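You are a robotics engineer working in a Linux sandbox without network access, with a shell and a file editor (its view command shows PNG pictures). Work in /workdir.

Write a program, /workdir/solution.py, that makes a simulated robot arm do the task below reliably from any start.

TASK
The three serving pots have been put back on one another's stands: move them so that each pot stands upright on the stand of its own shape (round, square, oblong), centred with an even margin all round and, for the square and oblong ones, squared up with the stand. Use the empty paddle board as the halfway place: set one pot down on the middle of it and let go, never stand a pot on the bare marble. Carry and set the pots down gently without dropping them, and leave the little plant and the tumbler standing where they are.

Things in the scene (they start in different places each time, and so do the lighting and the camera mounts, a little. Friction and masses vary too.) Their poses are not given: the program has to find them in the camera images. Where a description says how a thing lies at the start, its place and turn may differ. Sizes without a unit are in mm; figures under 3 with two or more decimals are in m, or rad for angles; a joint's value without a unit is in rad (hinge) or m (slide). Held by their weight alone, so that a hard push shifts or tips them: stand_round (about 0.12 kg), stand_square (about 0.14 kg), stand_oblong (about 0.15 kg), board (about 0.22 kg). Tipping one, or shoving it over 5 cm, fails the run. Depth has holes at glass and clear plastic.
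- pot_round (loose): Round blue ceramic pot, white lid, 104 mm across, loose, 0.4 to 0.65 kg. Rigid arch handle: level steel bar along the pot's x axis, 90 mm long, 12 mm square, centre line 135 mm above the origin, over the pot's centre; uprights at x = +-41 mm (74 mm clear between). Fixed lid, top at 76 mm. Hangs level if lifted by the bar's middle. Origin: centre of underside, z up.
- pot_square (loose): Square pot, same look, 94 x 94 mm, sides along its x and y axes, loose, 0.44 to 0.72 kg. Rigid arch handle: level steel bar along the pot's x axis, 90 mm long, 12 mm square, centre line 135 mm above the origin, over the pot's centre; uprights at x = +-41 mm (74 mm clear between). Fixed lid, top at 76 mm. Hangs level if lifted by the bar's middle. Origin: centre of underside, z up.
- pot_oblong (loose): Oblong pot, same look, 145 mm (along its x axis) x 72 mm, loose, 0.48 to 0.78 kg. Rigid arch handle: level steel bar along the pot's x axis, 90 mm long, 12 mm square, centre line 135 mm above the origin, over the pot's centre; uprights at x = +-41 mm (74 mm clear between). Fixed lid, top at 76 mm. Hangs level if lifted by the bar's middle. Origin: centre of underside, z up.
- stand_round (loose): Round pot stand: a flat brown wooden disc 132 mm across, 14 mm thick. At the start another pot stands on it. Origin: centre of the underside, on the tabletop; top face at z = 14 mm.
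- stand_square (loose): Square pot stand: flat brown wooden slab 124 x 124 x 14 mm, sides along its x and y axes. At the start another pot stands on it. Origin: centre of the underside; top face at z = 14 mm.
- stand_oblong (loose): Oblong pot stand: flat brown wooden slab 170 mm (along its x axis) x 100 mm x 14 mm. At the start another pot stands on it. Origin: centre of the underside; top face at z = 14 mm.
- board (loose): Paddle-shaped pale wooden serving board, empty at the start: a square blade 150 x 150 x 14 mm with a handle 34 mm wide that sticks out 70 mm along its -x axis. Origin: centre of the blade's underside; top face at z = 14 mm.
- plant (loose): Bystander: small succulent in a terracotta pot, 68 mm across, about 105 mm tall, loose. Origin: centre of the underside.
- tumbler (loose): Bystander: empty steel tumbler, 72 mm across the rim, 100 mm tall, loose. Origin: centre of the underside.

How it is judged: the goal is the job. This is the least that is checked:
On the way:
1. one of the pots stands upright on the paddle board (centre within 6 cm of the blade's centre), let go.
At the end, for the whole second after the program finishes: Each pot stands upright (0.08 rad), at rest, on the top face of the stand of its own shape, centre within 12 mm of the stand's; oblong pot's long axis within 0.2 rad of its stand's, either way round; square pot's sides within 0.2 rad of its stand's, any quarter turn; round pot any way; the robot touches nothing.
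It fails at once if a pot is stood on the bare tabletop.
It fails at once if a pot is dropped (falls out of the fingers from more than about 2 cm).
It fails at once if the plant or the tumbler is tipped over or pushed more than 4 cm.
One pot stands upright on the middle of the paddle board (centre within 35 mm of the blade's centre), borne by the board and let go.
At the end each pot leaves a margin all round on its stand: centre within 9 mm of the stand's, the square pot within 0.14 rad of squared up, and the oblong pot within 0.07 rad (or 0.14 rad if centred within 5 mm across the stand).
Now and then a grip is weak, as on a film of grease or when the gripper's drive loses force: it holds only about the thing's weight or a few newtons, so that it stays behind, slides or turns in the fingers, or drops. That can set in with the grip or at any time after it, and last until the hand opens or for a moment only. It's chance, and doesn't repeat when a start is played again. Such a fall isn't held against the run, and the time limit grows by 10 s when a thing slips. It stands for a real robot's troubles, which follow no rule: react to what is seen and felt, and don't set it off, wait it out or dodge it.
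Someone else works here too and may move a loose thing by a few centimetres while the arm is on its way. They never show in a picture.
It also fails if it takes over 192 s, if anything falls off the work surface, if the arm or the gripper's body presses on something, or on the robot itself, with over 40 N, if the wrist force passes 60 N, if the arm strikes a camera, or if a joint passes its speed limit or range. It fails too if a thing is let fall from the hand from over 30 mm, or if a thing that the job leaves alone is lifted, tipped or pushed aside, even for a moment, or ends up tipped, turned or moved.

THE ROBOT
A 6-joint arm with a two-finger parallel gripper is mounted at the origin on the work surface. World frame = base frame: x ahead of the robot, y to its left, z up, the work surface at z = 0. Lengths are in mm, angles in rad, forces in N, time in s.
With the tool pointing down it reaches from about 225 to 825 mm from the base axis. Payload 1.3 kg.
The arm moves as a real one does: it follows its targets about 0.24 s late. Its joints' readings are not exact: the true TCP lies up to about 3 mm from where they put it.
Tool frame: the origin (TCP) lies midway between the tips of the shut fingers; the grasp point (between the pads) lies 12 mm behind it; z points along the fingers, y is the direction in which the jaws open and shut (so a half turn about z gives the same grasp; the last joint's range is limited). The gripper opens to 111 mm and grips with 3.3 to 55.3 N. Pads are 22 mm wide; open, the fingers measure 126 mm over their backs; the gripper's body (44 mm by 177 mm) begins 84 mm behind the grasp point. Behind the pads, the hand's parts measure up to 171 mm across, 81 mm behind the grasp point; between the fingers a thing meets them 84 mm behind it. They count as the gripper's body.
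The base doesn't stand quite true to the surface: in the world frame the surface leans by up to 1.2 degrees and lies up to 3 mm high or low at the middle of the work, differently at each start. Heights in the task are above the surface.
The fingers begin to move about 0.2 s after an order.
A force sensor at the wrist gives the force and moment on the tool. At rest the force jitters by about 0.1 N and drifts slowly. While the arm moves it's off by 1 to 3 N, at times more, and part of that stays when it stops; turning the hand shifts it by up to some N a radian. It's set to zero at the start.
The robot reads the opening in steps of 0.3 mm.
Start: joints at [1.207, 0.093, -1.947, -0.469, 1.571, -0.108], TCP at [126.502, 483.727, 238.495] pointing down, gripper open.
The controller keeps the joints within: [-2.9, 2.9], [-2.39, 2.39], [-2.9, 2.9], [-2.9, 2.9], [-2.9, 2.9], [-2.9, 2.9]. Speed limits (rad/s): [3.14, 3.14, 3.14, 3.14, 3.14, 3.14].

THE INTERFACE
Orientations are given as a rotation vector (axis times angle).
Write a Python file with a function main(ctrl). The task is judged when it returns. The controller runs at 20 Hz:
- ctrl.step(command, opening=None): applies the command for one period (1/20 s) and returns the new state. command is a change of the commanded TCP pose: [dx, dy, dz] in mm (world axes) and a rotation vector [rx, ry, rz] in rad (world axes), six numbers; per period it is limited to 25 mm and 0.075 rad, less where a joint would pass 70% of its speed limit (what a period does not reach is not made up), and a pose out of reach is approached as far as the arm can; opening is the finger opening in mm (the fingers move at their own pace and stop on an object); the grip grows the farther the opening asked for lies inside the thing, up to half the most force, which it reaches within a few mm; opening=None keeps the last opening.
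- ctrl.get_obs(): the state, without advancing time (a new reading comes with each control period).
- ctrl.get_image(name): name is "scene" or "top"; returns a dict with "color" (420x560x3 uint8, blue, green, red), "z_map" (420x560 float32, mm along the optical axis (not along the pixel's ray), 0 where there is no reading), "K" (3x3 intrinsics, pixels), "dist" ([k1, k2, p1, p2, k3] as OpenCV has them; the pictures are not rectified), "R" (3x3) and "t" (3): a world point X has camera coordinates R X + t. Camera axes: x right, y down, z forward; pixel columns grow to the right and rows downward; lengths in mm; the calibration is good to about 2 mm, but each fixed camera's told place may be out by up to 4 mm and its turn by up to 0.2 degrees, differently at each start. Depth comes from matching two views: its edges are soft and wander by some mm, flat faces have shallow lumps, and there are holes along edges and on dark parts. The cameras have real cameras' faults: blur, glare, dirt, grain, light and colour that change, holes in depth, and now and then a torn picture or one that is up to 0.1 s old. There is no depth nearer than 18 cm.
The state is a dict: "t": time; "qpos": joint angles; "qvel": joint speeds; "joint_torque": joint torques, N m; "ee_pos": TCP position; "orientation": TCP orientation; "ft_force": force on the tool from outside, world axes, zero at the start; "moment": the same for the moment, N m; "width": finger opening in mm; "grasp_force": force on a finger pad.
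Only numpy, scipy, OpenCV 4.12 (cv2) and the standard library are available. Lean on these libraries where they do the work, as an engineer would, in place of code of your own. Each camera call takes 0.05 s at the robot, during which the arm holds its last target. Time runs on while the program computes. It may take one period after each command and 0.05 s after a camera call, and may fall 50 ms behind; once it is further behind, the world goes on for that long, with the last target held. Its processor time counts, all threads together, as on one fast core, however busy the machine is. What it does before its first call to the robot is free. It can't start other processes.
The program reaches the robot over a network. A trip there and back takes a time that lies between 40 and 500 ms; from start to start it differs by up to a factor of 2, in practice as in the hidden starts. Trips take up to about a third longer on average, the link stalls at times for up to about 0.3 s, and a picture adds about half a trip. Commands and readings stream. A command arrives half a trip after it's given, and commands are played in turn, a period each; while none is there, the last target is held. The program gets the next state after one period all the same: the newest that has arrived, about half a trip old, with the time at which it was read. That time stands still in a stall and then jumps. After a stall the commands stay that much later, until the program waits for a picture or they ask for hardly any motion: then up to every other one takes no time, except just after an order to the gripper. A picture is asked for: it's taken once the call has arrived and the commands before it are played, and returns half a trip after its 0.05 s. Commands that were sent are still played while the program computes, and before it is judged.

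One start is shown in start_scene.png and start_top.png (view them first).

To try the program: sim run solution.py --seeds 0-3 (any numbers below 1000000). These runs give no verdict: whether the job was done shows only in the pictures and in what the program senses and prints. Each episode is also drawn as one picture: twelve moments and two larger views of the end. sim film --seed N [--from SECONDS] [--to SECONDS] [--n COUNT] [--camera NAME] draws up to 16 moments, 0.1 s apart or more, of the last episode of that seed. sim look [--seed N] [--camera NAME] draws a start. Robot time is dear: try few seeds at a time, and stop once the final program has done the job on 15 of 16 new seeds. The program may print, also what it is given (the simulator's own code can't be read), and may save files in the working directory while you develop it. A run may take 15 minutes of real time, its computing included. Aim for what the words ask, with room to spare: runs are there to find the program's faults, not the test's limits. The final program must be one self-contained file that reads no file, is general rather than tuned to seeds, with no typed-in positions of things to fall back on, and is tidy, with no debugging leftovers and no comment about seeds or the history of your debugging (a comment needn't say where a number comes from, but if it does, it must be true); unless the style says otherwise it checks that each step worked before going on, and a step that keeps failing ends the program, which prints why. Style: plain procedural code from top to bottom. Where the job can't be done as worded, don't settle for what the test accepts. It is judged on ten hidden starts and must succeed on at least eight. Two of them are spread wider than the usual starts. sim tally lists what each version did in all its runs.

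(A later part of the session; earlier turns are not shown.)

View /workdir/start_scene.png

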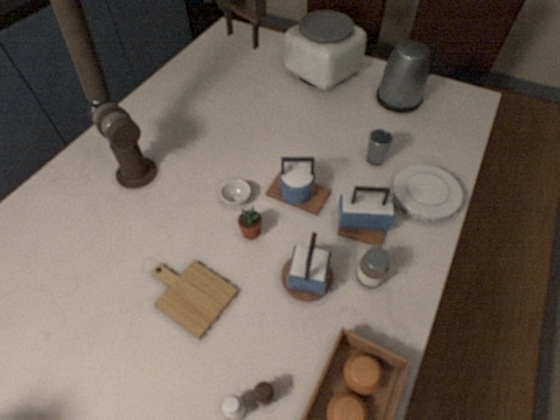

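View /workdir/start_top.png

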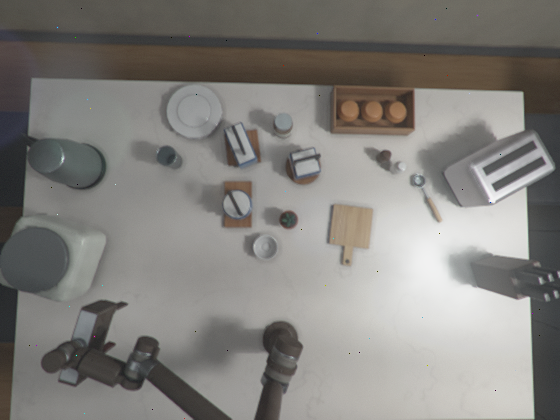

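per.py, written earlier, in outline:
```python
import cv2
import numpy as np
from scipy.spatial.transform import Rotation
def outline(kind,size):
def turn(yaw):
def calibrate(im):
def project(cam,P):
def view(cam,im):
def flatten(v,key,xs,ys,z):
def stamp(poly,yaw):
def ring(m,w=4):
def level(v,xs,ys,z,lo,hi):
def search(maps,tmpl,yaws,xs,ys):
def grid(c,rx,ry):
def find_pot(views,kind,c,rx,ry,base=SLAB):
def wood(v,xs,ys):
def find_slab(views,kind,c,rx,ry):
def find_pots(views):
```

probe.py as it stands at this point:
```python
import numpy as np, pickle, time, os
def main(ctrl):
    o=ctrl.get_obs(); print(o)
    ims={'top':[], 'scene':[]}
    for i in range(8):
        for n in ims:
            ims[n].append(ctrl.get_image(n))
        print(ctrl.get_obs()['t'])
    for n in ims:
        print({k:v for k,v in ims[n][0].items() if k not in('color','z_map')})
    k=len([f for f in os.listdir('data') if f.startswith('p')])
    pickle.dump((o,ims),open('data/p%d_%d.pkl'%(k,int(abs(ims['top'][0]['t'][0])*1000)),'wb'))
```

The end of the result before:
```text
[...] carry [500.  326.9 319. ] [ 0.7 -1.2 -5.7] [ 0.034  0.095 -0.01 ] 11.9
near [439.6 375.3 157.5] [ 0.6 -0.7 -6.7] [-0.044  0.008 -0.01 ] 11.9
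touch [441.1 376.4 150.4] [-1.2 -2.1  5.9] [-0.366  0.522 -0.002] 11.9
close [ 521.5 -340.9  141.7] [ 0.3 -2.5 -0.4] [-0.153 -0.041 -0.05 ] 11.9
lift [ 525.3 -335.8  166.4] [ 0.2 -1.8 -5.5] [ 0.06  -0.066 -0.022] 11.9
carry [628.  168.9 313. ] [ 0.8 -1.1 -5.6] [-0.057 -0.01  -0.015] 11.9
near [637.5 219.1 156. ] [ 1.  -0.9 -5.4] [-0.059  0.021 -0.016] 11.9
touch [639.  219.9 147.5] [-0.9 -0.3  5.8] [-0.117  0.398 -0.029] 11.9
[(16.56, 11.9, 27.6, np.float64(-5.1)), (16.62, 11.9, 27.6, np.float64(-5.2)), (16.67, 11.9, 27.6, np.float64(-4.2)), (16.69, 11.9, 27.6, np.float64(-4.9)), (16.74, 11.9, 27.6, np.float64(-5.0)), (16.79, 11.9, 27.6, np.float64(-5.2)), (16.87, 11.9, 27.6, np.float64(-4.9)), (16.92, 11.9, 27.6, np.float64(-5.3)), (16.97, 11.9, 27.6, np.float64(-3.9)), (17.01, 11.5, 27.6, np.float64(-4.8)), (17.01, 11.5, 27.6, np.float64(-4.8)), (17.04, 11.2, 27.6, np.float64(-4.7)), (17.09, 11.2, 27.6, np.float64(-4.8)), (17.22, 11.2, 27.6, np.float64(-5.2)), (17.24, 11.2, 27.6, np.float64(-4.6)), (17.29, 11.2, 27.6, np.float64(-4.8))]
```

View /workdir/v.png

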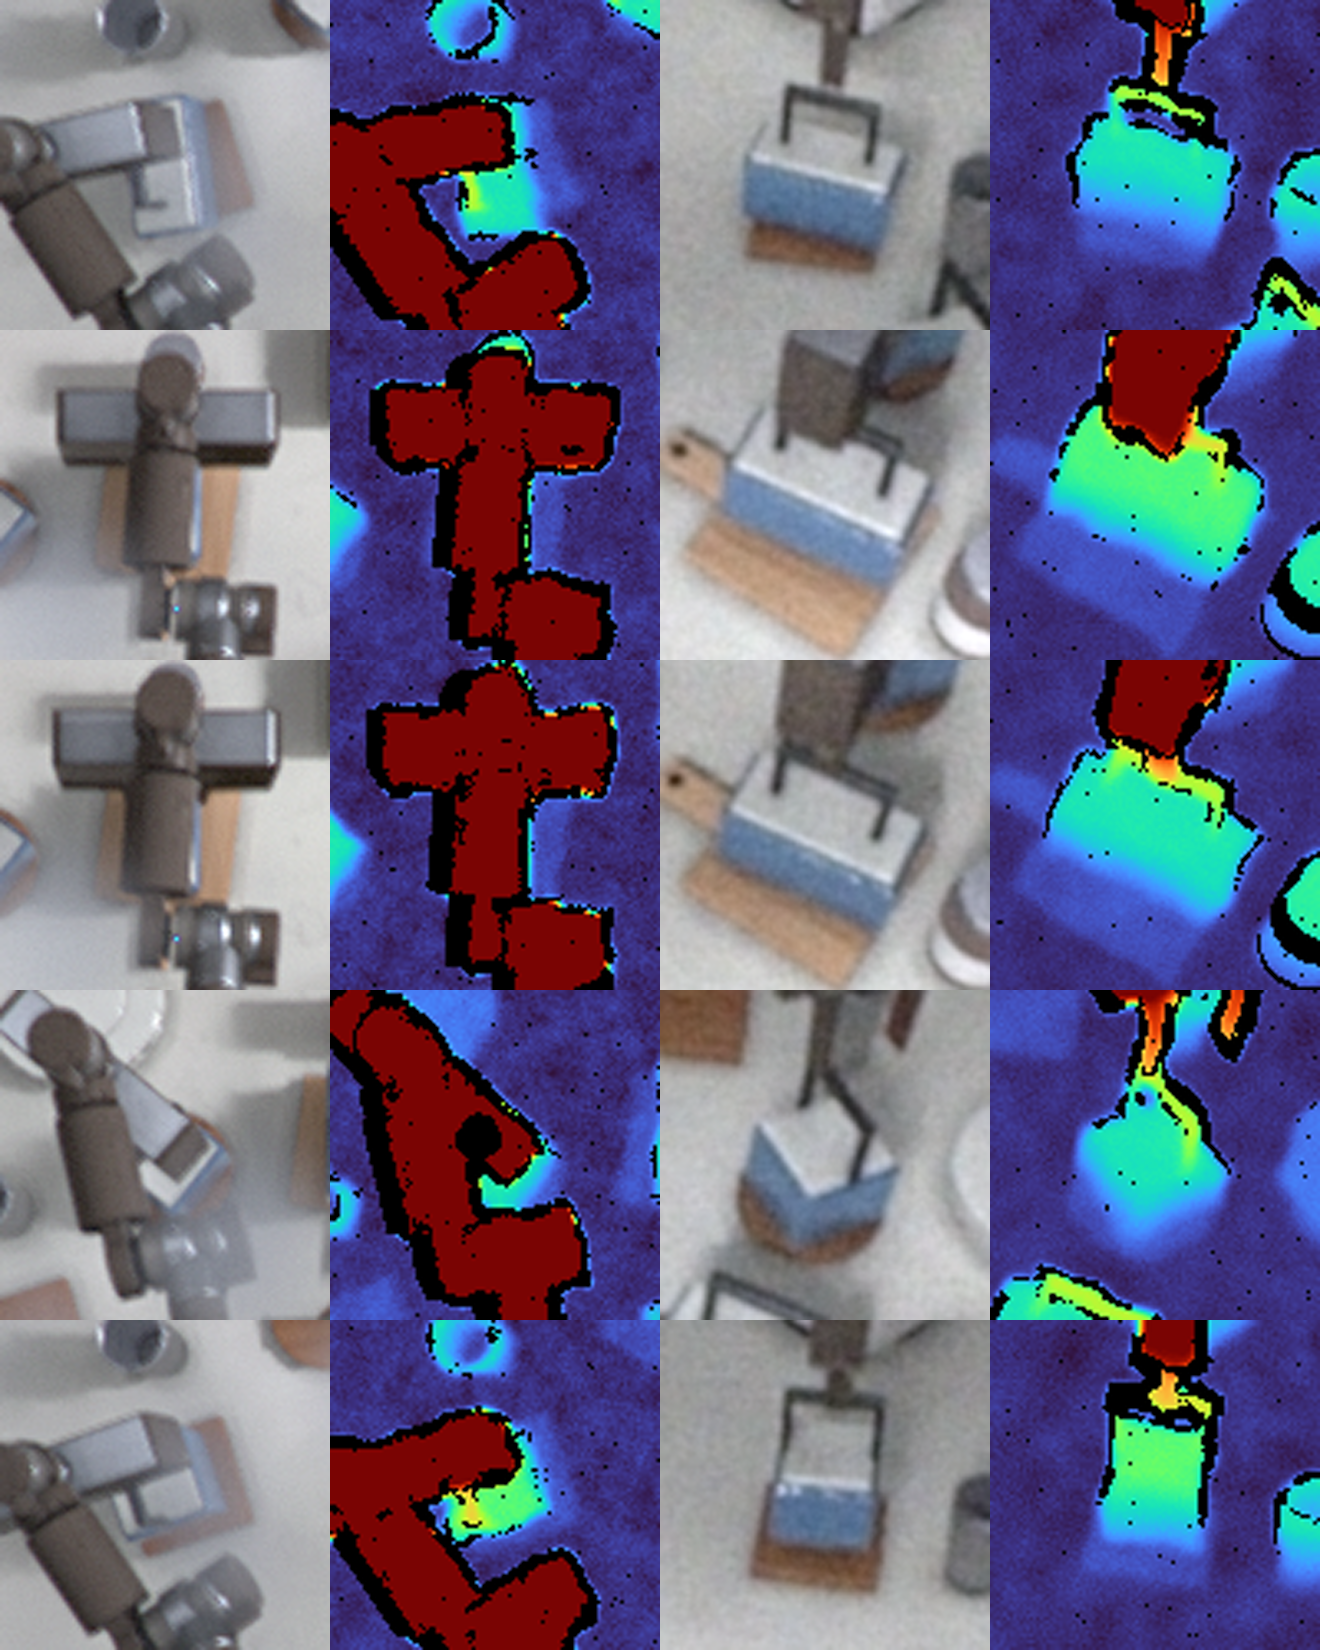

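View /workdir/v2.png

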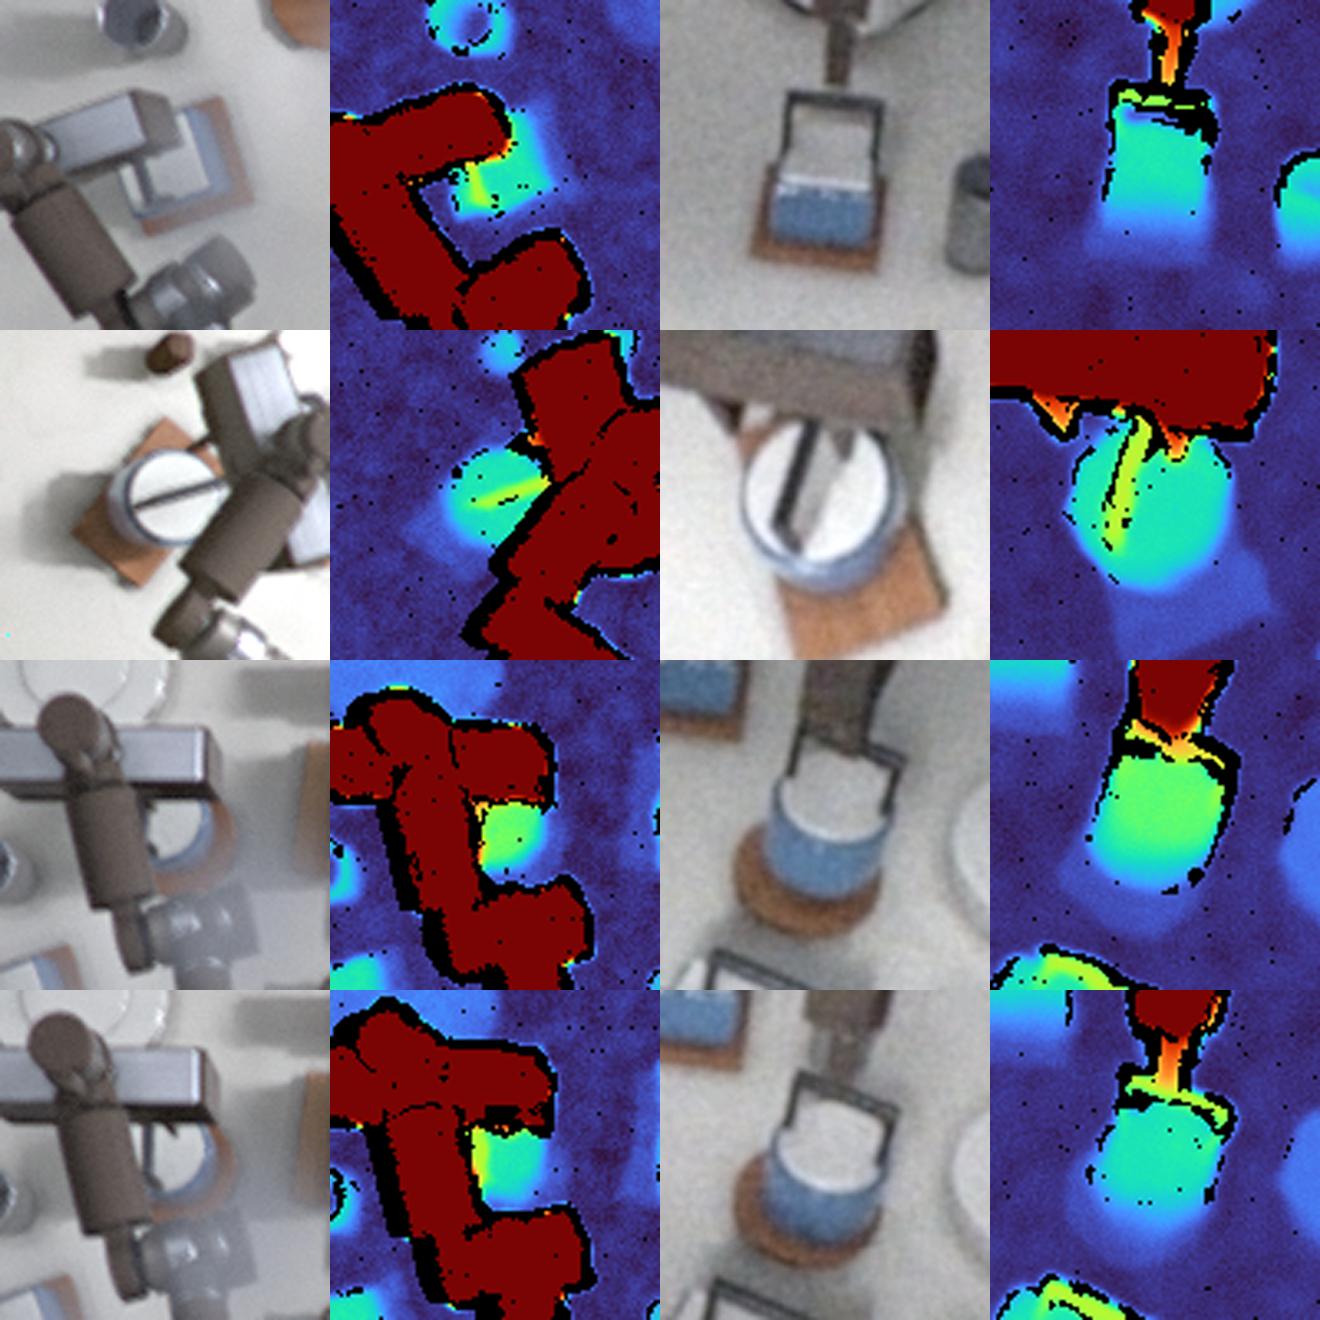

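```bash
cd /workdir; cat > fit.py <<'E'
from per import *
from scipy.optimize import least_squares, approx_fprime
G=dict(body=70.,inset=3.,blur=1.1,cb=1.4,ww=1.5,fs=1.0)
def prism(poly,lo,hi):
    return np.vstack([np.c_[poly,np.full(len(poly),z)] for z in(lo,hi)])
def slab_parts(kind):
    polys=[outline(kind,STAND[kind])]+([outline('h',(70,34))-[110,0]] if kind=='board' else [])
    return [(1,prism(p,0,SLAB)) for p in polys]+[(2,prism(p,SLAB,SLAB)) for p in polys]
def pot_parts(kind,base):
    body=outline(kind,POT[kind]);lid=outline(kind,np.array(POT[kind])-2*G['inset'])
    post=outline('p',(8,12))
    P=[(3,prism(body,0,G['body'])),(4,prism(lid,G['body'],LID)),(5,prism(post+[41,0],LID,BAR)),(5,prism(post-[41,0],LID,BAR)),(5,prism(outline('b',(90,12)),BAR-6,BAR+6))]
    return [(l,p+[0,0,base]) for l,p in P]
def placed(P,pose):
    return np.c_[P[:,:2]@turn(pose[2]).T+pose[:2],P[:,2]]
def labels(cam,things,poses,lo,shape):
    img=np.zeros((shape[0]*4,shape[1]*4),np.uint8)
    for parts,pose in zip(things,poses):
        px=project(cam,placed(np.vstack([p for _,p in parts]),pose))
        px=np.round(((px-lo)*4+1.5)*16).astype(np.int32);k=0
        for l,p in parts:
            cv2.fillConvexPoly(img,cv2.convexHull(px[k:k+len(p)]),l,cv2.LINE_8,4);k+=len(p)
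    return img
def slopes(img,idx):
    img=np.atleast_3d(img)
    return np.vstack([cv2.Sobel(img,cv2.CV_32F,*d).reshape(-1,img.shape[2])[idx] for d in((1,0),(0,1))])
def refine(views,things,poses,top=None,dbg=None):
    poses=np.array(poses,float);wins=[]
    pts=np.vstack([placed(p,q) for t,q in zip(things,poses) for _,p in t])
    ids=sorted({l for t in things for l,_ in t})
    top=pts[:,2].max()
    for v in views:
        cam=v['cam'];px=project(cam,pts)
        lo=np.clip(px.min(0)-9,0,None).astype(int);hi=np.minimum(px.max(0)+10,v['warm'].shape[::-1]).astype(int)
        s=np.s_[lo[1]:hi[1],lo[0]:hi[0]];h=v['height'][s]
        rays=cam['rays'][s];off=cam['eye'][:2]+rays[...,:2]*((h-cam['eye'][2])/rays[...,2])[...,None]-poses[-1,:2]
        front=(np.linalg.norm(off,axis=2)>100)&(off@(cam['eye'][:2]-poses[-1,:2])>0)
        hidden=((h>top+18)|(front&(h>32))).astype(np.uint8)
        hidden=cv2.dilate(cv2.medianBlur(hidden,3),np.ones((9,9),np.uint8))
        lab=labels(cam,things,poses,lo,h.shape)[2::4,2::4]
        band=cv2.morphologyEx(lab,cv2.MORPH_GRADIENT,np.ones((7,7),np.uint8))>0
        idx=np.flatnonzero(band&(hidden==0))
        if len(idx)<150:continue
        img=np.dstack([v['color'][s].mean(2),v['warm'][s]*G['ww']])
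        wins.append((cam,lo,h.shape,idx,slopes(cv2.GaussianBlur(img,(0,0),.6),idx)))
        if dbg is not None:dbg.append((v,s,lo,h.shape,band&(hidden==0)))
    if not wins:return poses,0
    scale=np.array([1,1,1/60])
    def residual(x):
        out=[]
        for cam,lo,shape,idx,seen in wins:
            lab=labels(cam,things,poses+x.reshape(-1,3)*scale,lo,shape)
            L=np.dstack([cv2.resize(cv2.compare(lab,l,cv2.CMP_EQ),shape[::-1],interpolation=cv2.INTER_AREA) for l in ids]).astype(np.float32)/255
            A=slopes(cv2.GaussianBlur(L,(0,0),G['blur']),idx).astype(float)
            out.append((A@np.linalg.solve(A.T@A+np.eye(len(ids)),A.T@seen)-seen).ravel())
        return np.concatenate(out)
    def jac(x):
        return np.stack([residual(x+d)-residual(x-d) for d in np.eye(len(x))*.8],1)/1.6
    r=least_squares(residual,np.zeros(poses.size),jac,loss='soft_l1',f_scale=.3*G['fs'],x_scale=4,max_nfev=10,ftol=1e-3)
    q=1-np.sum(r.fun**2)/sum(np.sum(w[4]**2) for w in wins)
    return poses+r.x.reshape(-1,3)*scale,q
def draw(dbg,things,poses,Z=4):
    out=[]
    for v,s,lo,shape,m in dbg:
        c=np.clip(v['color'][s]*190,0,255);c[~m]*=.75
        c=cv2.resize(c.astype(np.uint8),None,fx=4,fy=4,interpolation=cv2.INTER_CUBIC)
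        lab=labels(v['cam'],things,poses,lo,shape)
        e=(lab!=np.roll(lab,1,0))|(lab!=np.roll(lab,1,1));c[e]=c[e]//2+np.array([0,127,0],np.uint8)
        o=np.zeros((400,400,3),np.uint8);c=c[:400,:400];o[:len(c),:c.shape[1]]=c;out.append(o)
    return out
E
cat > a4.py <<'E'
from fit import *
import pickle,time,glob
np.set_printoptions(suppress=True,linewidth=200,precision=2)
log,shots=pickle.load(open('data/e1.pkl','rb'))
cams={n:calibrate(shots[0][2][n]) for n in('top','scene')}
P0={'round':(522,-339,1.86),'square':(639,213,2.44),'oblong':(441,375,.2)}
under={'round':'oblong','square':'round','oblong':'square'}
T=[]
for n in cams:
  for k in P0:
    v=[view(cams[n],shots[0][2][n])]
    p=lr(v,k,P0[k])[1];s=find_slab(v,under[k],p,20,20)[1]
    th=[slab_parts(under[k]),pot_parts(k,SLAB)];d=[];t=time.time()
    q,c=refine(v,th,[s,p],dbg=d);print(n,k,s,p,'->',q.ravel(),round(c,2),round(time.time()-t,2));T+=draw(d,th,q)
    print([ (j,round(refine(v,[th[0],pot_parts(j,SLAB)],q)[1],3)) for j in POT])
  s=find_slab(v,'board',(480,0),280,480)[1];s[2]=0;d=[];th=[slab_parts('board')];q,c=refine(v,th,[s],dbg=d);print(q,c);T+=draw(d,th,q)
cv2.imwrite('v.png',np.vstack([np.hstack(T[:4]),np.hstack(T[4:])]))
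E
OMP_NUM_THREADS=1 OPENBLAS_NUM_THREADS=1 python3 a4.py
```

View /workdir/v.png

```text
top round [ 528.   -339.      2.44] [ 525.   -339.      1.86] -> [ 526.83 -336.02    2.45  524.51 -338.04    1.85] 0.7 0.08
[('round', np.float64(0.701)), ('square', np.float64(0.615)), ('oblong', np.float64(0.436))]
top square [645.   219.     0.26] [642.   216.     2.47] -> [639.97 218.55   0.33 641.22 217.92   2.47] 0.68 0.09
[('round', np.float64(0.545)), ('square', np.float64(0.677)), ('oblong', np.float64(0.371))]
top oblong [438.   381.     0.26] [444.   378.     0.23] -> [441.89 379.63   0.32 443.62 381.89   0.15] 0.64 0.08
[('round', np.float64(0.335)), ('square', np.float64(0.36)), ('oblong', np.float64(0.63))]
[[663.42   7.3   -0.13]] 0.6888587795876957
scene round [ 519.   -342.      2.44] [ 522.   -342.      1.86] -> [ 521.54 -340.74    2.45  518.74 -339.69    1.84] 0.52 0.17
[('round', np.float64(0.509)), ('square', np.float64(0.463)), ('oblong', np.float64(0.315))]
scene square [633.   210.     0.52] [636.   207.     2.44] -> [635.31 207.59   0.63 635.36 217.1    2.48] 0.76 0.11
[('round', np.float64(0.564)), ('square', np.float64(0.742)), ('oblong', np.float64(0.427))]
scene oblong [447.   366.     0.09] [438.   369.     0.08] -> [440.49 363.95   0.31 437.72 377.02   0.13] 0.74 0.11
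[('round', np.float64(0.466)), ('square', np.float64(0.441)), ('oblong', np.float64(0.724))]
[[658.07   3.55  -0.11]] 0.5067542275131445
```

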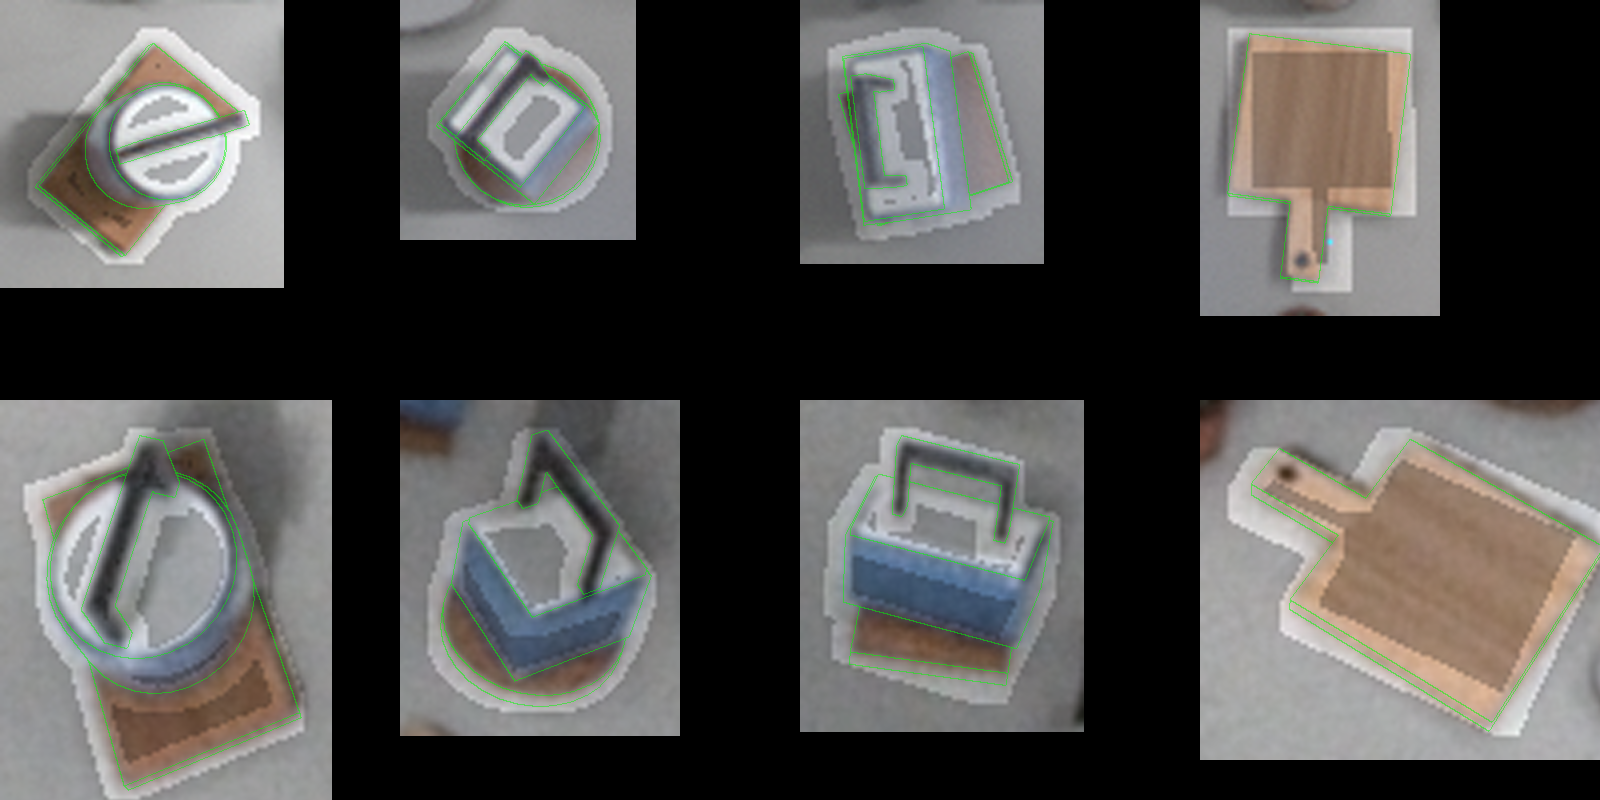

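```bash
cd /workdir; sed -i 's/range(8)/range(1)/; /print/d; s/    for n in ims:\n//' probe.py; cat > probe.py <<'E'
import pickle, os
def main(ctrl):
    o=ctrl.get_obs()
    ims={n:[ctrl.get_image(n)] for n in('top','scene')}
    print(ctrl.get_obs()['t'])
    pickle.dump((o,ims),open('data/p1_%d.pkl'%int(abs(ims['top'][0]['t'][0])*1000),'wb'))
E
sim run probe.py --seeds 1-12 | grep -v peaks | tr '\n' ' '; ls data
```

```text
seed 1: ran (1.87 s)   printed:     0.4667 seed 2: ran (2.07 s)   printed:     0.675 seed 3: ran (1.93 s)   printed:     0.5333 seed 4: ran (2.17 s)   printed:     0.7583 seed 5: ran (2.09 s)   printed:     0.7167 seed 6: ran (2.16 s)   printed:     0.7417 seed 7: ran (2.05 s)   printed:     0.65 seed 8: ran (2.31 s)   printed:     0.85 seed 9: ran (2.18 s)   printed:     0.725 seed 10: ran (1.94 s)   printed:     0.5417 seed 11: ran (1.87 s)   printed:     0.4583 seed 12: ran (1.92 s)   printed:     0.525 12 run e1.pkl
p0_13645.pkl
p1_10282.pkl
p1_20533.pkl
p1_21337.pkl
p1_23262.pkl
p1_26727.pkl
p1_2749.pkl
p1_30531.pkl
p1_33181.pkl
p1_35755.pkl
p1_3733.pkl
p1_5267.pkl
p1_7563.pkl
```

```bash
cd /workdir; sed -i 's/    return \[(1,prism(p,0,SLAB)) for p in polys\].*/    return [(1,prism(p,0,SLAB)) for p in polys]/' fit.py
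cat > a5.py <<'E'
from fit import *
import pickle,time,glob,sys
from scipy.optimize import linear_sum_assignment
np.set_printoptions(suppress=True,linewidth=200,precision=2)
under={'round':'oblong','square':'round','oblong':'square'}
D=[];T=[]
for f in sorted(glob.glob('data/p*')):
    o,ims=pickle.load(open(f,'rb'))
    V=[view(calibrate(ims[n][0]),ims[n][0]) for n in ims]
    c=find_pots(V);S=[[lr(V,k,p) for k in POT] for s,p in c]
    _,a=linear_sum_assignment([[-t[0] for t in r] for r in S])
    print(f,V[0]['cam']['plane'].round(3)*[1000,1000,1],V[1]['cam']['plane']*[1000,1000,1],np.array([s for s,_ in c]),np.array([[t[0] for t in r] for r in S]).round(0).tolist())
    for i,j in enumerate(a):
        k=list(POT)[j];Q=[]
        ev=[find_slab(V,u,S[i][j][1],15,15)[0] for u in POT]
        for v in V:
            p=lr([v],k,S[i][j][1])[1];s=find_slab([v],under[k],p,20,20)[1]
            th=[slab_parts(under[k]),pot_parts(k,SLAB)];d=[]
            q,cc=refine([v],th,[s,p],dbg=d);Q.append(q)
        T+=draw(d,th,q)
        D.append((V,k,Q))
        print('  %6s'%k,Q[0][1],'cams',Q[1][1]-Q[0][1],'rel',(Q[0][1]-Q[0][0])[:2],(Q[1][1]-Q[1][0])[:2],'syaw %.2f'%(Q[1][0,2]-Q[0][0,2]),round(cc,2),np.array(ev))
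    print('   board',find_slab(V,'board',(480,0),280,480))
pickle.dump(D,open('D.pkl','wb'))
cv2.imwrite('v.png',np.vstack([np.hstack([t[:340,:340] for t in T[i:i+6]]) for i in range(0,36,6)]))
E
export OMP_NUM_THREADS=1 OPENBLAS_NUM_THREADS=1; python3 a5.py
```

View /workdir/v.png

```text
data/p0_13645.pkl [-0.   12.    3.31] [-4.03 13.96  8.83] [0.66 0.53 0.52] [[669.0, 611.0, 341.0], [659.0, 676.0, 323.0], [578.0, 543.0, 737.0]]
   round [ 524.32 -337.33    1.84] cams [-5.64 -2.32 -0.  ] rel [-2.34  0.04] [-2.66  0.99] syaw 0.01 0.52 [0.18 0.22 0.38]
  square [641.32 217.83   2.48] cams [-6.06 -1.44 -0.  ] rel [ 0.19 -1.78] [1.21 0.62] syaw 0.22 0.76 [0.17 0.15 0.09]
  oblong [443.63 381.96   0.15] cams [-5.75 -5.4  -0.  ] rel [1.92 4.32] [-1.55  3.9 ] syaw -0.05 0.73 [0.11 0.14 0.11]
   board (0.8077067136764526, array([663.  ,   6.  ,   2.97]))
data/p1_10282.pkl [14.   -7.    2.68] [ 16.85 -11.89  -0.31] [0.7  0.62 0.53] [[755.0, 767.0, 438.0], [794.0, 783.0, 405.0], [578.0, 549.0, 763.0]]
  square [ 598.57 -186.16    2.41] cams [-1.8   0.43 -0.01] rel [ 0.07 -7.68] [-4.19 -4.86] syaw -2.27 0.61 [0.23 0.2  0.11]
   round [ 376.25 -230.01    0.77] cams [ 2.2  -2.35  0.02] rel [-4.11 -5.58] [-5.23 -3.18] syaw 0.01 0.63 [0.12 0.17 0.35]
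  oblong [474.9  365.38   2.86] cams [ 1.11 -4.3  -0.03] rel [-2.56 -1.41] [-3.23 -2.05] syaw -0.01 0.68 [0.17 0.22 0.18]
   board (0.8215333223342896, array([507.,  45.,   0.]))
data/p1_20533.pkl [11.   15.    3.57] [ 7.34 16.24  3.45] [0.65 0.6  0.56] [[624.0, 620.0, 346.0], [704.0, 644.0, 466.0], [578.0, 577.0, 770.0]]
  square [ 648.65 -181.46    2.27] cams [-2.19  4.21 -0.01] rel [-6.12 -0.78] [-8.03  1.97] syaw -2.25 0.65 [0.24 0.21 0.11]
   round [338.91 349.74   2.3 ] cams [ 2.05  1.02 -0.02] rel [2.98 5.35] [2.52 5.47] syaw -0.01 0.78 [0.2  0.24 0.36]
  oblong [639.44  67.94   0.05] cams [-2.36  0.58  0.  ] rel [4.85 0.36] [2.08 0.59] syaw 1.59 0.7 [0.19 0.26 0.17]
   board (0.84986412525177, array([ 489., -276.,    0.]))
data/p1_21337.pkl [-1.   18.    0.89] [-2.4  16.69  3.62] [0.65 0.63 0.55] [[516.0, 464.0, 826.0], [643.0, 660.0, 363.0], [640.0, 604.0, 409.0]]
  oblong [681.52  39.28   1.71] cams [-0.62 -1.8   0.01] rel [ 0.88 -6.59] [-0.77 -4.14] syaw 1.57 0.7 [0.17 0.27 0.17]
  square [ 477.37 -282.39    2.06] cams [0.49 0.29 0.03] rel [-1.42  1.37] [-3.11  4.39] syaw -1.34 0.51 [0.26 0.22 0.1 ]
   round [386.38 347.8    2.37] cams [-0.31 -6.85  0.01] rel [-1.24 -4.31] [-1.68 -4.05] syaw 0.02 0.69 [0.16 0.18 0.33]
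   board (0.8334366083145142, array([ 519.  , -105.  ,    0.17]))
data/p1_23262.pkl [-13.   -4.    1.7] [-13.12  -1.56   8.69] [0.68 0.65 0.56] [[557.0, 468.0, 863.0], [755.0, 682.0, 403.0], [625.0, 617.0, 381.0]]
  oblong [649.85 -87.14   2.91] cams [-1.86  4.45 -0.  ] rel [-1.34 -2.98] [-4.37  0.21] syaw 1.58 0.7 [0.19 0.28 0.16]
   round [ 489.33 -332.11    0.66] cams [2.96 0.67 0.03] rel [-3.21  0.6 ] [-3.48  1.43] syaw 0.01 0.5 [0.14 0.19 0.39]
  square [325.98 332.04   1.88] cams [-0.28 -4.98  0.05] rel [-1.6   4.97] [-1.32  2.56] syaw 1.25 0.66 [0.25 0.22 0.14]
   board (0.8168011903762817, array([594.  , 162.  ,   1.48]))
data/p1_26727.pkl [20.    4.   -1.19] [20.73  4.65  1.55] [0.65 0.62 0.58] [[490.0, 431.0, 741.0], [753.0, 731.0, 331.0], [776.0, 791.0, 385.0]]
  oblong [649.84 -49.15   2.01] cams [-0.23 -0.33 -0.02] rel [-3.12  5.43] [-3.65  5.28] syaw 0.00 0.72 [0.2  0.32 0.18]
   round [ 512.92 -215.15    0.75] cams [-0.58  1.34  0.02] rel [ 2.96 -2.24] [ 0.66 -1.38] syaw 0.01 0.68 [0.17 0.2  0.41]
  square [667.36 210.03   0.21] cams [-2.32 -2.33 -0.04] rel [-2.53  4.05] [-2.65  3.49] syaw -2.09 0.76 [0.25 0.21 0.13]
   board (0.8050255179405212, array([321.  , 288.  ,   0.17]))
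data/p1_2749.pkl [-12.    -1.     2.06] [-12.55   3.5    3.74] [0.61 0.59 0.56] [[652.0, 685.0, 367.0], [671.0, 619.0, 353.0], [542.0, 479.0, 791.0]]
  square [718.97 -34.72   2.12] cams [0.75 5.02 0.  ] rel [1.92 1.88] [2.25 4.  ] syaw -1.63 0.59 [0.28 0.24 0.14]
   round [ 494.99 -162.87    3.05] cams [ 1.87  3.48 -0.03] rel [3.8  1.37] [3.86 1.84] syaw 0.01 0.67 [0.19 0.22 0.42]
  oblong [623.52 147.54   2.61] cams [1.58 3.76 0.  ] rel [-2.84 -0.09] [-3.17  1.84] syaw -1.57 0.7 [0.2  0.26 0.17]
   board (0.8138428330421448, array([417.  , 231.  ,   0.09]))
data/p1_30531.pkl [-12.    -7.    -8.11] [-12.73  -3.67   0.85] [0.64 0.64 0.48] [[694.0, 612.0, 323.0], [639.0, 589.0, 823.0], [640.0, 658.0, 341.0]]
   round [ 349.91 -371.97    2.96] cams [-5.66  3.81  0.  ] rel [-0.34  2.67] [0.21 3.63] syaw 0.00 0.51 [0.18 0.21 0.35]
  oblong [681.47 175.51   0.74] cams [-10.91   2.08   0.01] rel [ 8.47 -0.27] [ 5.87 -0.03] syaw 0.00 0.7 [0.2  0.28 0.16]
  square [455.11 288.52   1.17] cams [-9.79  1.04 -0.01] rel [0.99 7.45] [-1.19  8.68] syaw 1.34 0.73 [0.28 0.23 0.17]
   board (0.7909289598464966, array([ 624.  , -174.  ,    0.09]))
data/p1_33181.pkl [-17.     3.    -3.27] [-15.37   1.26  -9.43] [0.63 0.56 0.52] [[813.0, 785.0, 460.0], [396.0, 341.0, 704.0], [543.0, 541.0, 301.0]]
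   round [530.9  131.74   2.82] cams [-0.2   0.32  0.02] rel [-3.24 -2.77] [-4.34 -1.88] syaw -0.00 0.74 [0.13 0.16 0.37]
  oblong [671.1  -45.95   2.4 ] cams [-1.6   1.81 -0.03] rel [-1.15  4.36] [-4.04  8.65] syaw -1.57 0.63 [0.19 0.28 0.18]
  square [486.63 362.53   1.41] cams [-0.03 -2.11  0.02] rel [-3.26  8.22] [-4.37  5.11] syaw -1.15 0.7 [0.25 0.21 0.16]
   board (0.8352630138397217, array([ 369., -243.,    0.]))
data/p1_35755.pkl [ 6.   -7.   -0.89] [ 5.38 -6.72 -2.22] [0.62 0.53 0.48] [[762.0, 732.0, 436.0], [553.0, 580.0, 281.0], [406.0, 363.0, 648.0]]
   round [706.52  43.8    2.7 ] cams [ 1.19 -0.41 -0.  ] rel [3.98 0.97] [3.15 2.95] syaw 0.00 0.72 [0.1  0.17 0.4 ]
  square [ 571.53 -226.39    1.29] cams [0.72 0.21 0.  ] rel [-2.54 -0.5 ] [-3.22  1.14] syaw -0.88 0.54 [0.24 0.21 0.1 ]
  oblong [327.87 334.29   2.26] cams [ 2.2  -3.25 -0.02] rel [ 0.76 -4.22] [ 1.33 -4.65] syaw -0.00 0.72 [0.17 0.23 0.16]
   board (0.8105762600898743, array([ 366.  , -312.  ,    0.09]))
data/p1_3733.pkl [ 6.   14.    1.51] [ 4.19 18.32 -2.86] [0.68 0.66 0.59] [[764.0, 709.0, 368.0], [571.0, 516.0, 807.0], [575.0, 585.0, 292.0]]
   round [ 395.77 -248.89    2.66] cams [-7.4   3.49 -0.  ] rel [-2.79 -2.75] [-4.85 -2.22] syaw -0.00 0.62 [0.21 0.25 0.37]
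  oblong [ 644.92 -125.48   -0.03] cams [-6.17  3.93  0.02] rel [-6.61 -0.81] [-7.11 -0.2 ] syaw -1.56 0.53 [0.18 0.26 0.16]
  square [529.74  93.84   1.86] cams [-7.24  4.71  0.04] rel [-0.22 -4.01] [-0.95 -2.8 ] syaw -0.00 0.67 [0.22 0.19 0.08]
   board (0.7710631489753723, array([495.  , 336.  ,   0.09]))
data/p1_5267.pkl [-15.     9.     0.68] [-10.24   8.12  -0.01] [0.65 0.64 0.56] [[658.0, 633.0, 887.0], [560.0, 571.0, 249.0], [781.0, 739.0, 319.0]]
  oblong [615.12 -85.23   0.08] cams [-0.35  6.26 -0.01] rel [-0.71  0.46] [-3.23  2.18] syaw 0.02 0.62 [0.21 0.28 0.19]
  square [626.63 112.75   1.73] cams [1.26 4.11 0.03] rel [ 2.41 -4.81] [ 3.65 -4.5 ] syaw -0.96 0.67 [0.26 0.24 0.11]
   round [380.49 223.63   0.35] cams [ 0.13  5.04 -0.01] rel [-3.37  6.23] [-4.71  7.22] syaw 0.01 0.8 [0.18 0.24 0.42]
   board (0.8256511092185974, array([ 447.  , -228.  ,    0.17]))
data/p1_7563.pkl [-8.   -1.   -2.15] [-6.02 -4.09 -2.88] [0.65 0.65 0.6 ] [[745.0, 779.0, 311.0], [708.0, 652.0, 396.0], [630.0, 579.0, 935.0]]
  square [ 534.44 -148.76    0.69] cams [ 2.58  1.94 -0.  ] rel [ 2.41 -5.27] [ 2.01 -4.69] syaw 0.51 0.73 [0.24 0.2  0.12]
   round [ 423.7  -292.81    2.25] cams [3.25 1.04 0.02] rel [2.03 0.27] [0.26 1.33] syaw 0.00 0.59 [0.23 0.26 0.38]
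  oblong [708.99  81.91   2.52] cams [ 2.61  2.48 -0.02] rel [ 1.96 -1.09] [0.9  1.34] syaw 0.01 0.73 [0.19 0.26 0.18]
   board (0.77680504322052, array([459., 423.,   0.]))
```

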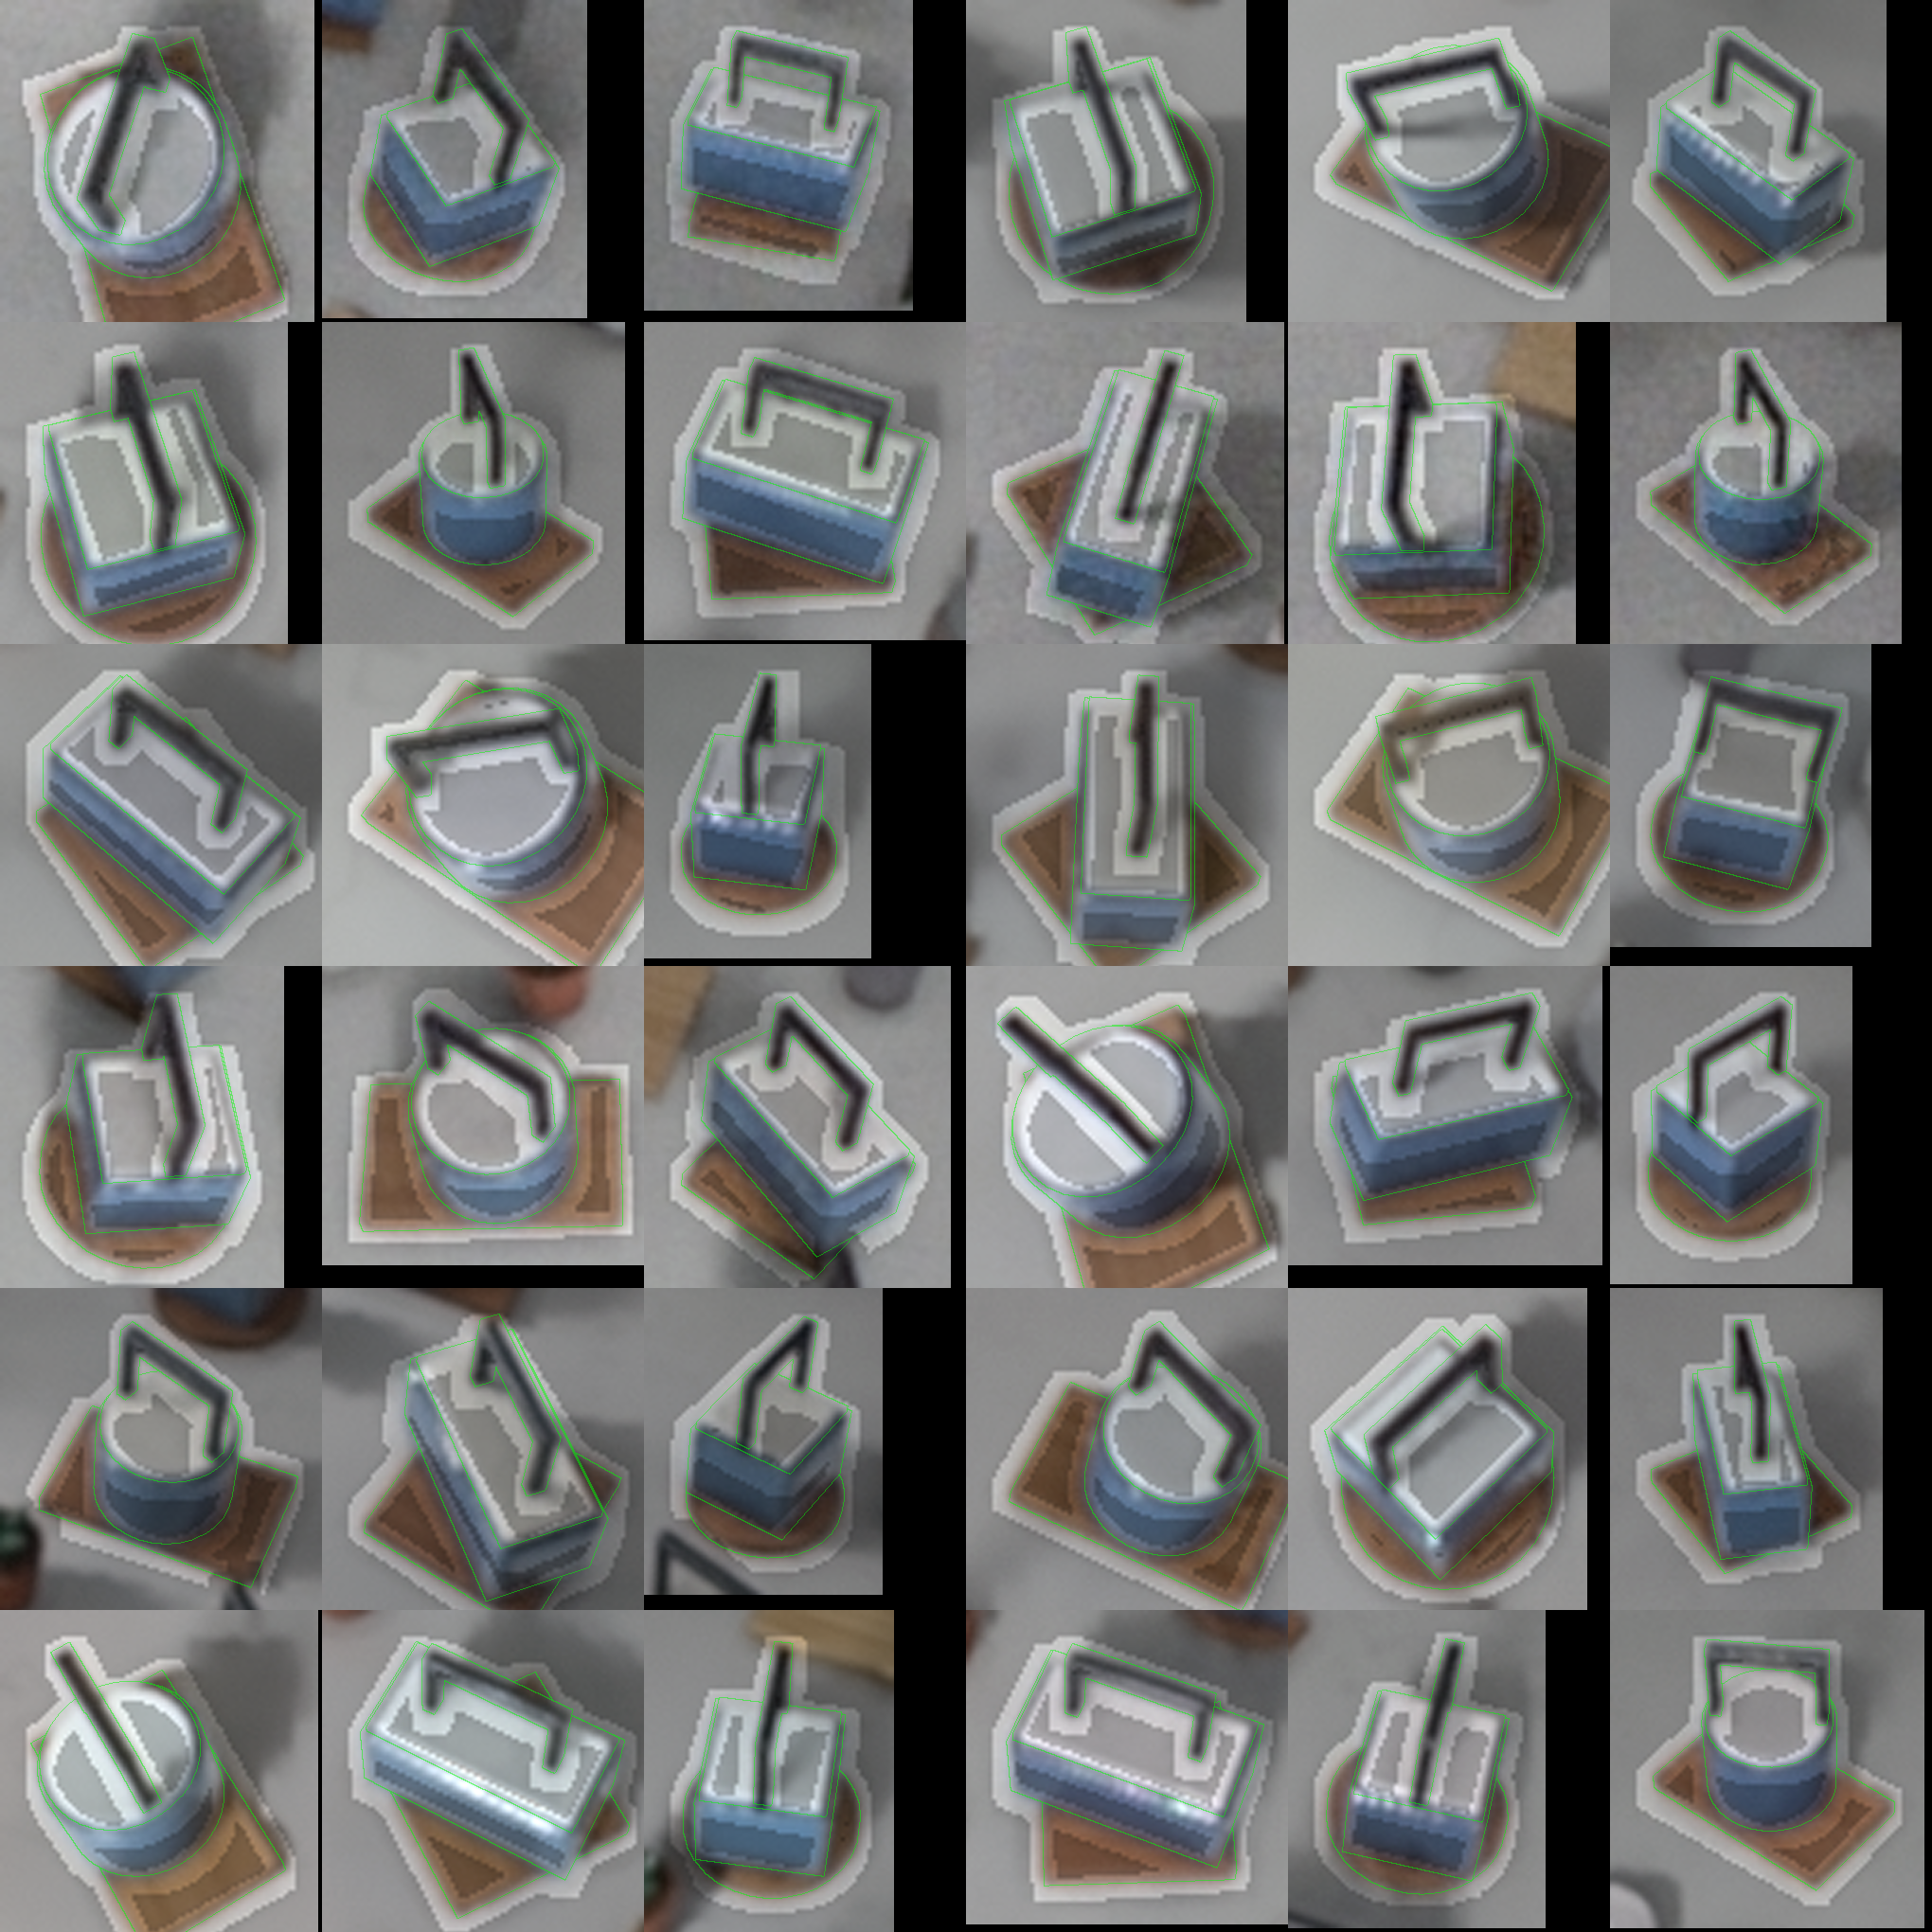

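```bash
cd /workdir; python3 - <<'E'
s=open('fit.py').read()
s=s.replace("ww=1.5,","ww=1.5,post=8,pw=12,foot=0,shrink=0,pre=.6,")
s=s.replace("outline('p',(8,12))","outline('p',(G['post'],G['pw']))").replace("(0,0),.6)","(0,0),G['pre'])")
s=s.replace("(3,prism(body,0,G['body']))","(3,np.vstack([prism(outline(kind,np.array(POT[kind])-2*G['foot']),0,0),prism(body,8,G['body'])]))").replace("body=outline(kind,POT[kind])","body=outline(kind,np.array(POT[kind])-2*G['shrink'])")
open('fit.py','w').write(s)
E
cat > a6.py <<'E'
from fit import *
import pickle,sys
from multiprocessing import Pool
cv2.setNumThreads(1)
np.set_printoptions(suppress=True,linewidth=200,precision=3)
under={'round':'oblong','square':'round','oblong':'square'}
D=pickle.load(open('D.pkl','rb'));G0=dict(G)
def run(ch):
    G.update(G0);G.update(ch);E=[];C=[];Y=[]
    for V,k,Q in D:
        r=[refine([v],[slab_parts(under[k]),pot_parts(k,SLAB)],q) for v,q in zip(V,Q)]
        E.append(((r[1][0][1]-r[1][0][0])-(r[0][0][1]-r[0][0][0]))[:2]);C.append([r[0][1],r[1][1]]);Y.append(r[1][0][1,2]-r[0][0][1,2])
    E=np.array(E);return ch,E.mean(0),np.sqrt((E**2).sum(1).mean()).round(2),np.hypot(*E.T).max().round(1),np.mean(C,0),np.std(Y).round(3)
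for r in Pool(4).imap(run,eval(sys.argv[1])):print(*r)
E
export OMP_NUM_THREADS=1 OPENBLAS_NUM_THREADS=1; python3 a6.py "[{}]+[{k:v} for k,vs in dict(body=[66,73,76],inset=[0,1.5,5],blur=[.8,1.4,1.7],ww=[.7,2.5,4],post=[6,11],pw=[8],foot=[3,6],shrink=[1,2],fs=[.3,3]).items() for v in vs]"
```

```text
{} [-1.346  1.465] 2.67 5.6 [0.701 0.657] 0.021
{'body': 66} [-1.623  1.788] 3.36 7.2 [0.694 0.634] 0.023
{'body': 73} [-1.036  0.98 ] 2.34 5.2 [0.704 0.669] 0.021
{'body': 76} [-0.619  0.263] 1.8 3.7 [0.704 0.668] 0.02
{'inset': 0} [-0.977  0.911] 2.82 6.1 [0.628 0.6  ] 0.024
{'inset': 1.5} [-1.449  1.504] 3.11 6.6 [0.661 0.626] 0.023
{'inset': 5} [-0.894  0.966] 1.88 3.2 [0.75  0.702] 0.02
{'blur': 0.8} [-1.265  1.299] 2.6 5.5 [0.682 0.6  ] 0.021
{'blur': 1.4} [-1.429  1.516] 2.79 5.8 [0.693 0.69 ] 0.02
{'blur': 1.7} [-1.392  1.517] 2.74 5.4 [0.666 0.699] 0.022
{'ww': 0.7} [-1.55   1.632] 3.11 6.8 [0.685 0.654] 0.022
{'ww': 2.5} [-1.301  1.377] 2.57 5.2 [0.722 0.665] 0.019
{'ww': 4} [-1.049  1.418] 2.47 4.8 [0.742 0.675] 0.019
{'post': 6} [-1.262  1.296] 2.63 5.4 [0.701 0.661] 0.02
{'post': 11} [-1.549  1.697] 3.08 7.1 [0.699 0.644] 0.023
{'pw': 8} [-1.446  1.4  ] 2.89 6.3 [0.704 0.672] 0.017
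{'foot': 3} [-1.125  1.186] 2.45 6.0 [0.705 0.659] 0.021
{'foot': 6} [-1.088  1.076] 2.43 6.0 [0.705 0.658] 0.021
{'shrink': 1} [-1.558  1.584] 2.9 5.8 [0.701 0.662] 0.02
{'shrink': 2} [-1.612  1.603] 3.07 7.0 [0.695 0.661] 0.02
{'fs': 0.3} [-1.256  1.432] 2.78 5.4 [0.701 0.657] 0.021
{'fs': 3} [-1.379  1.437] 2.79 6.3 [0.702 0.658] 0.02
```

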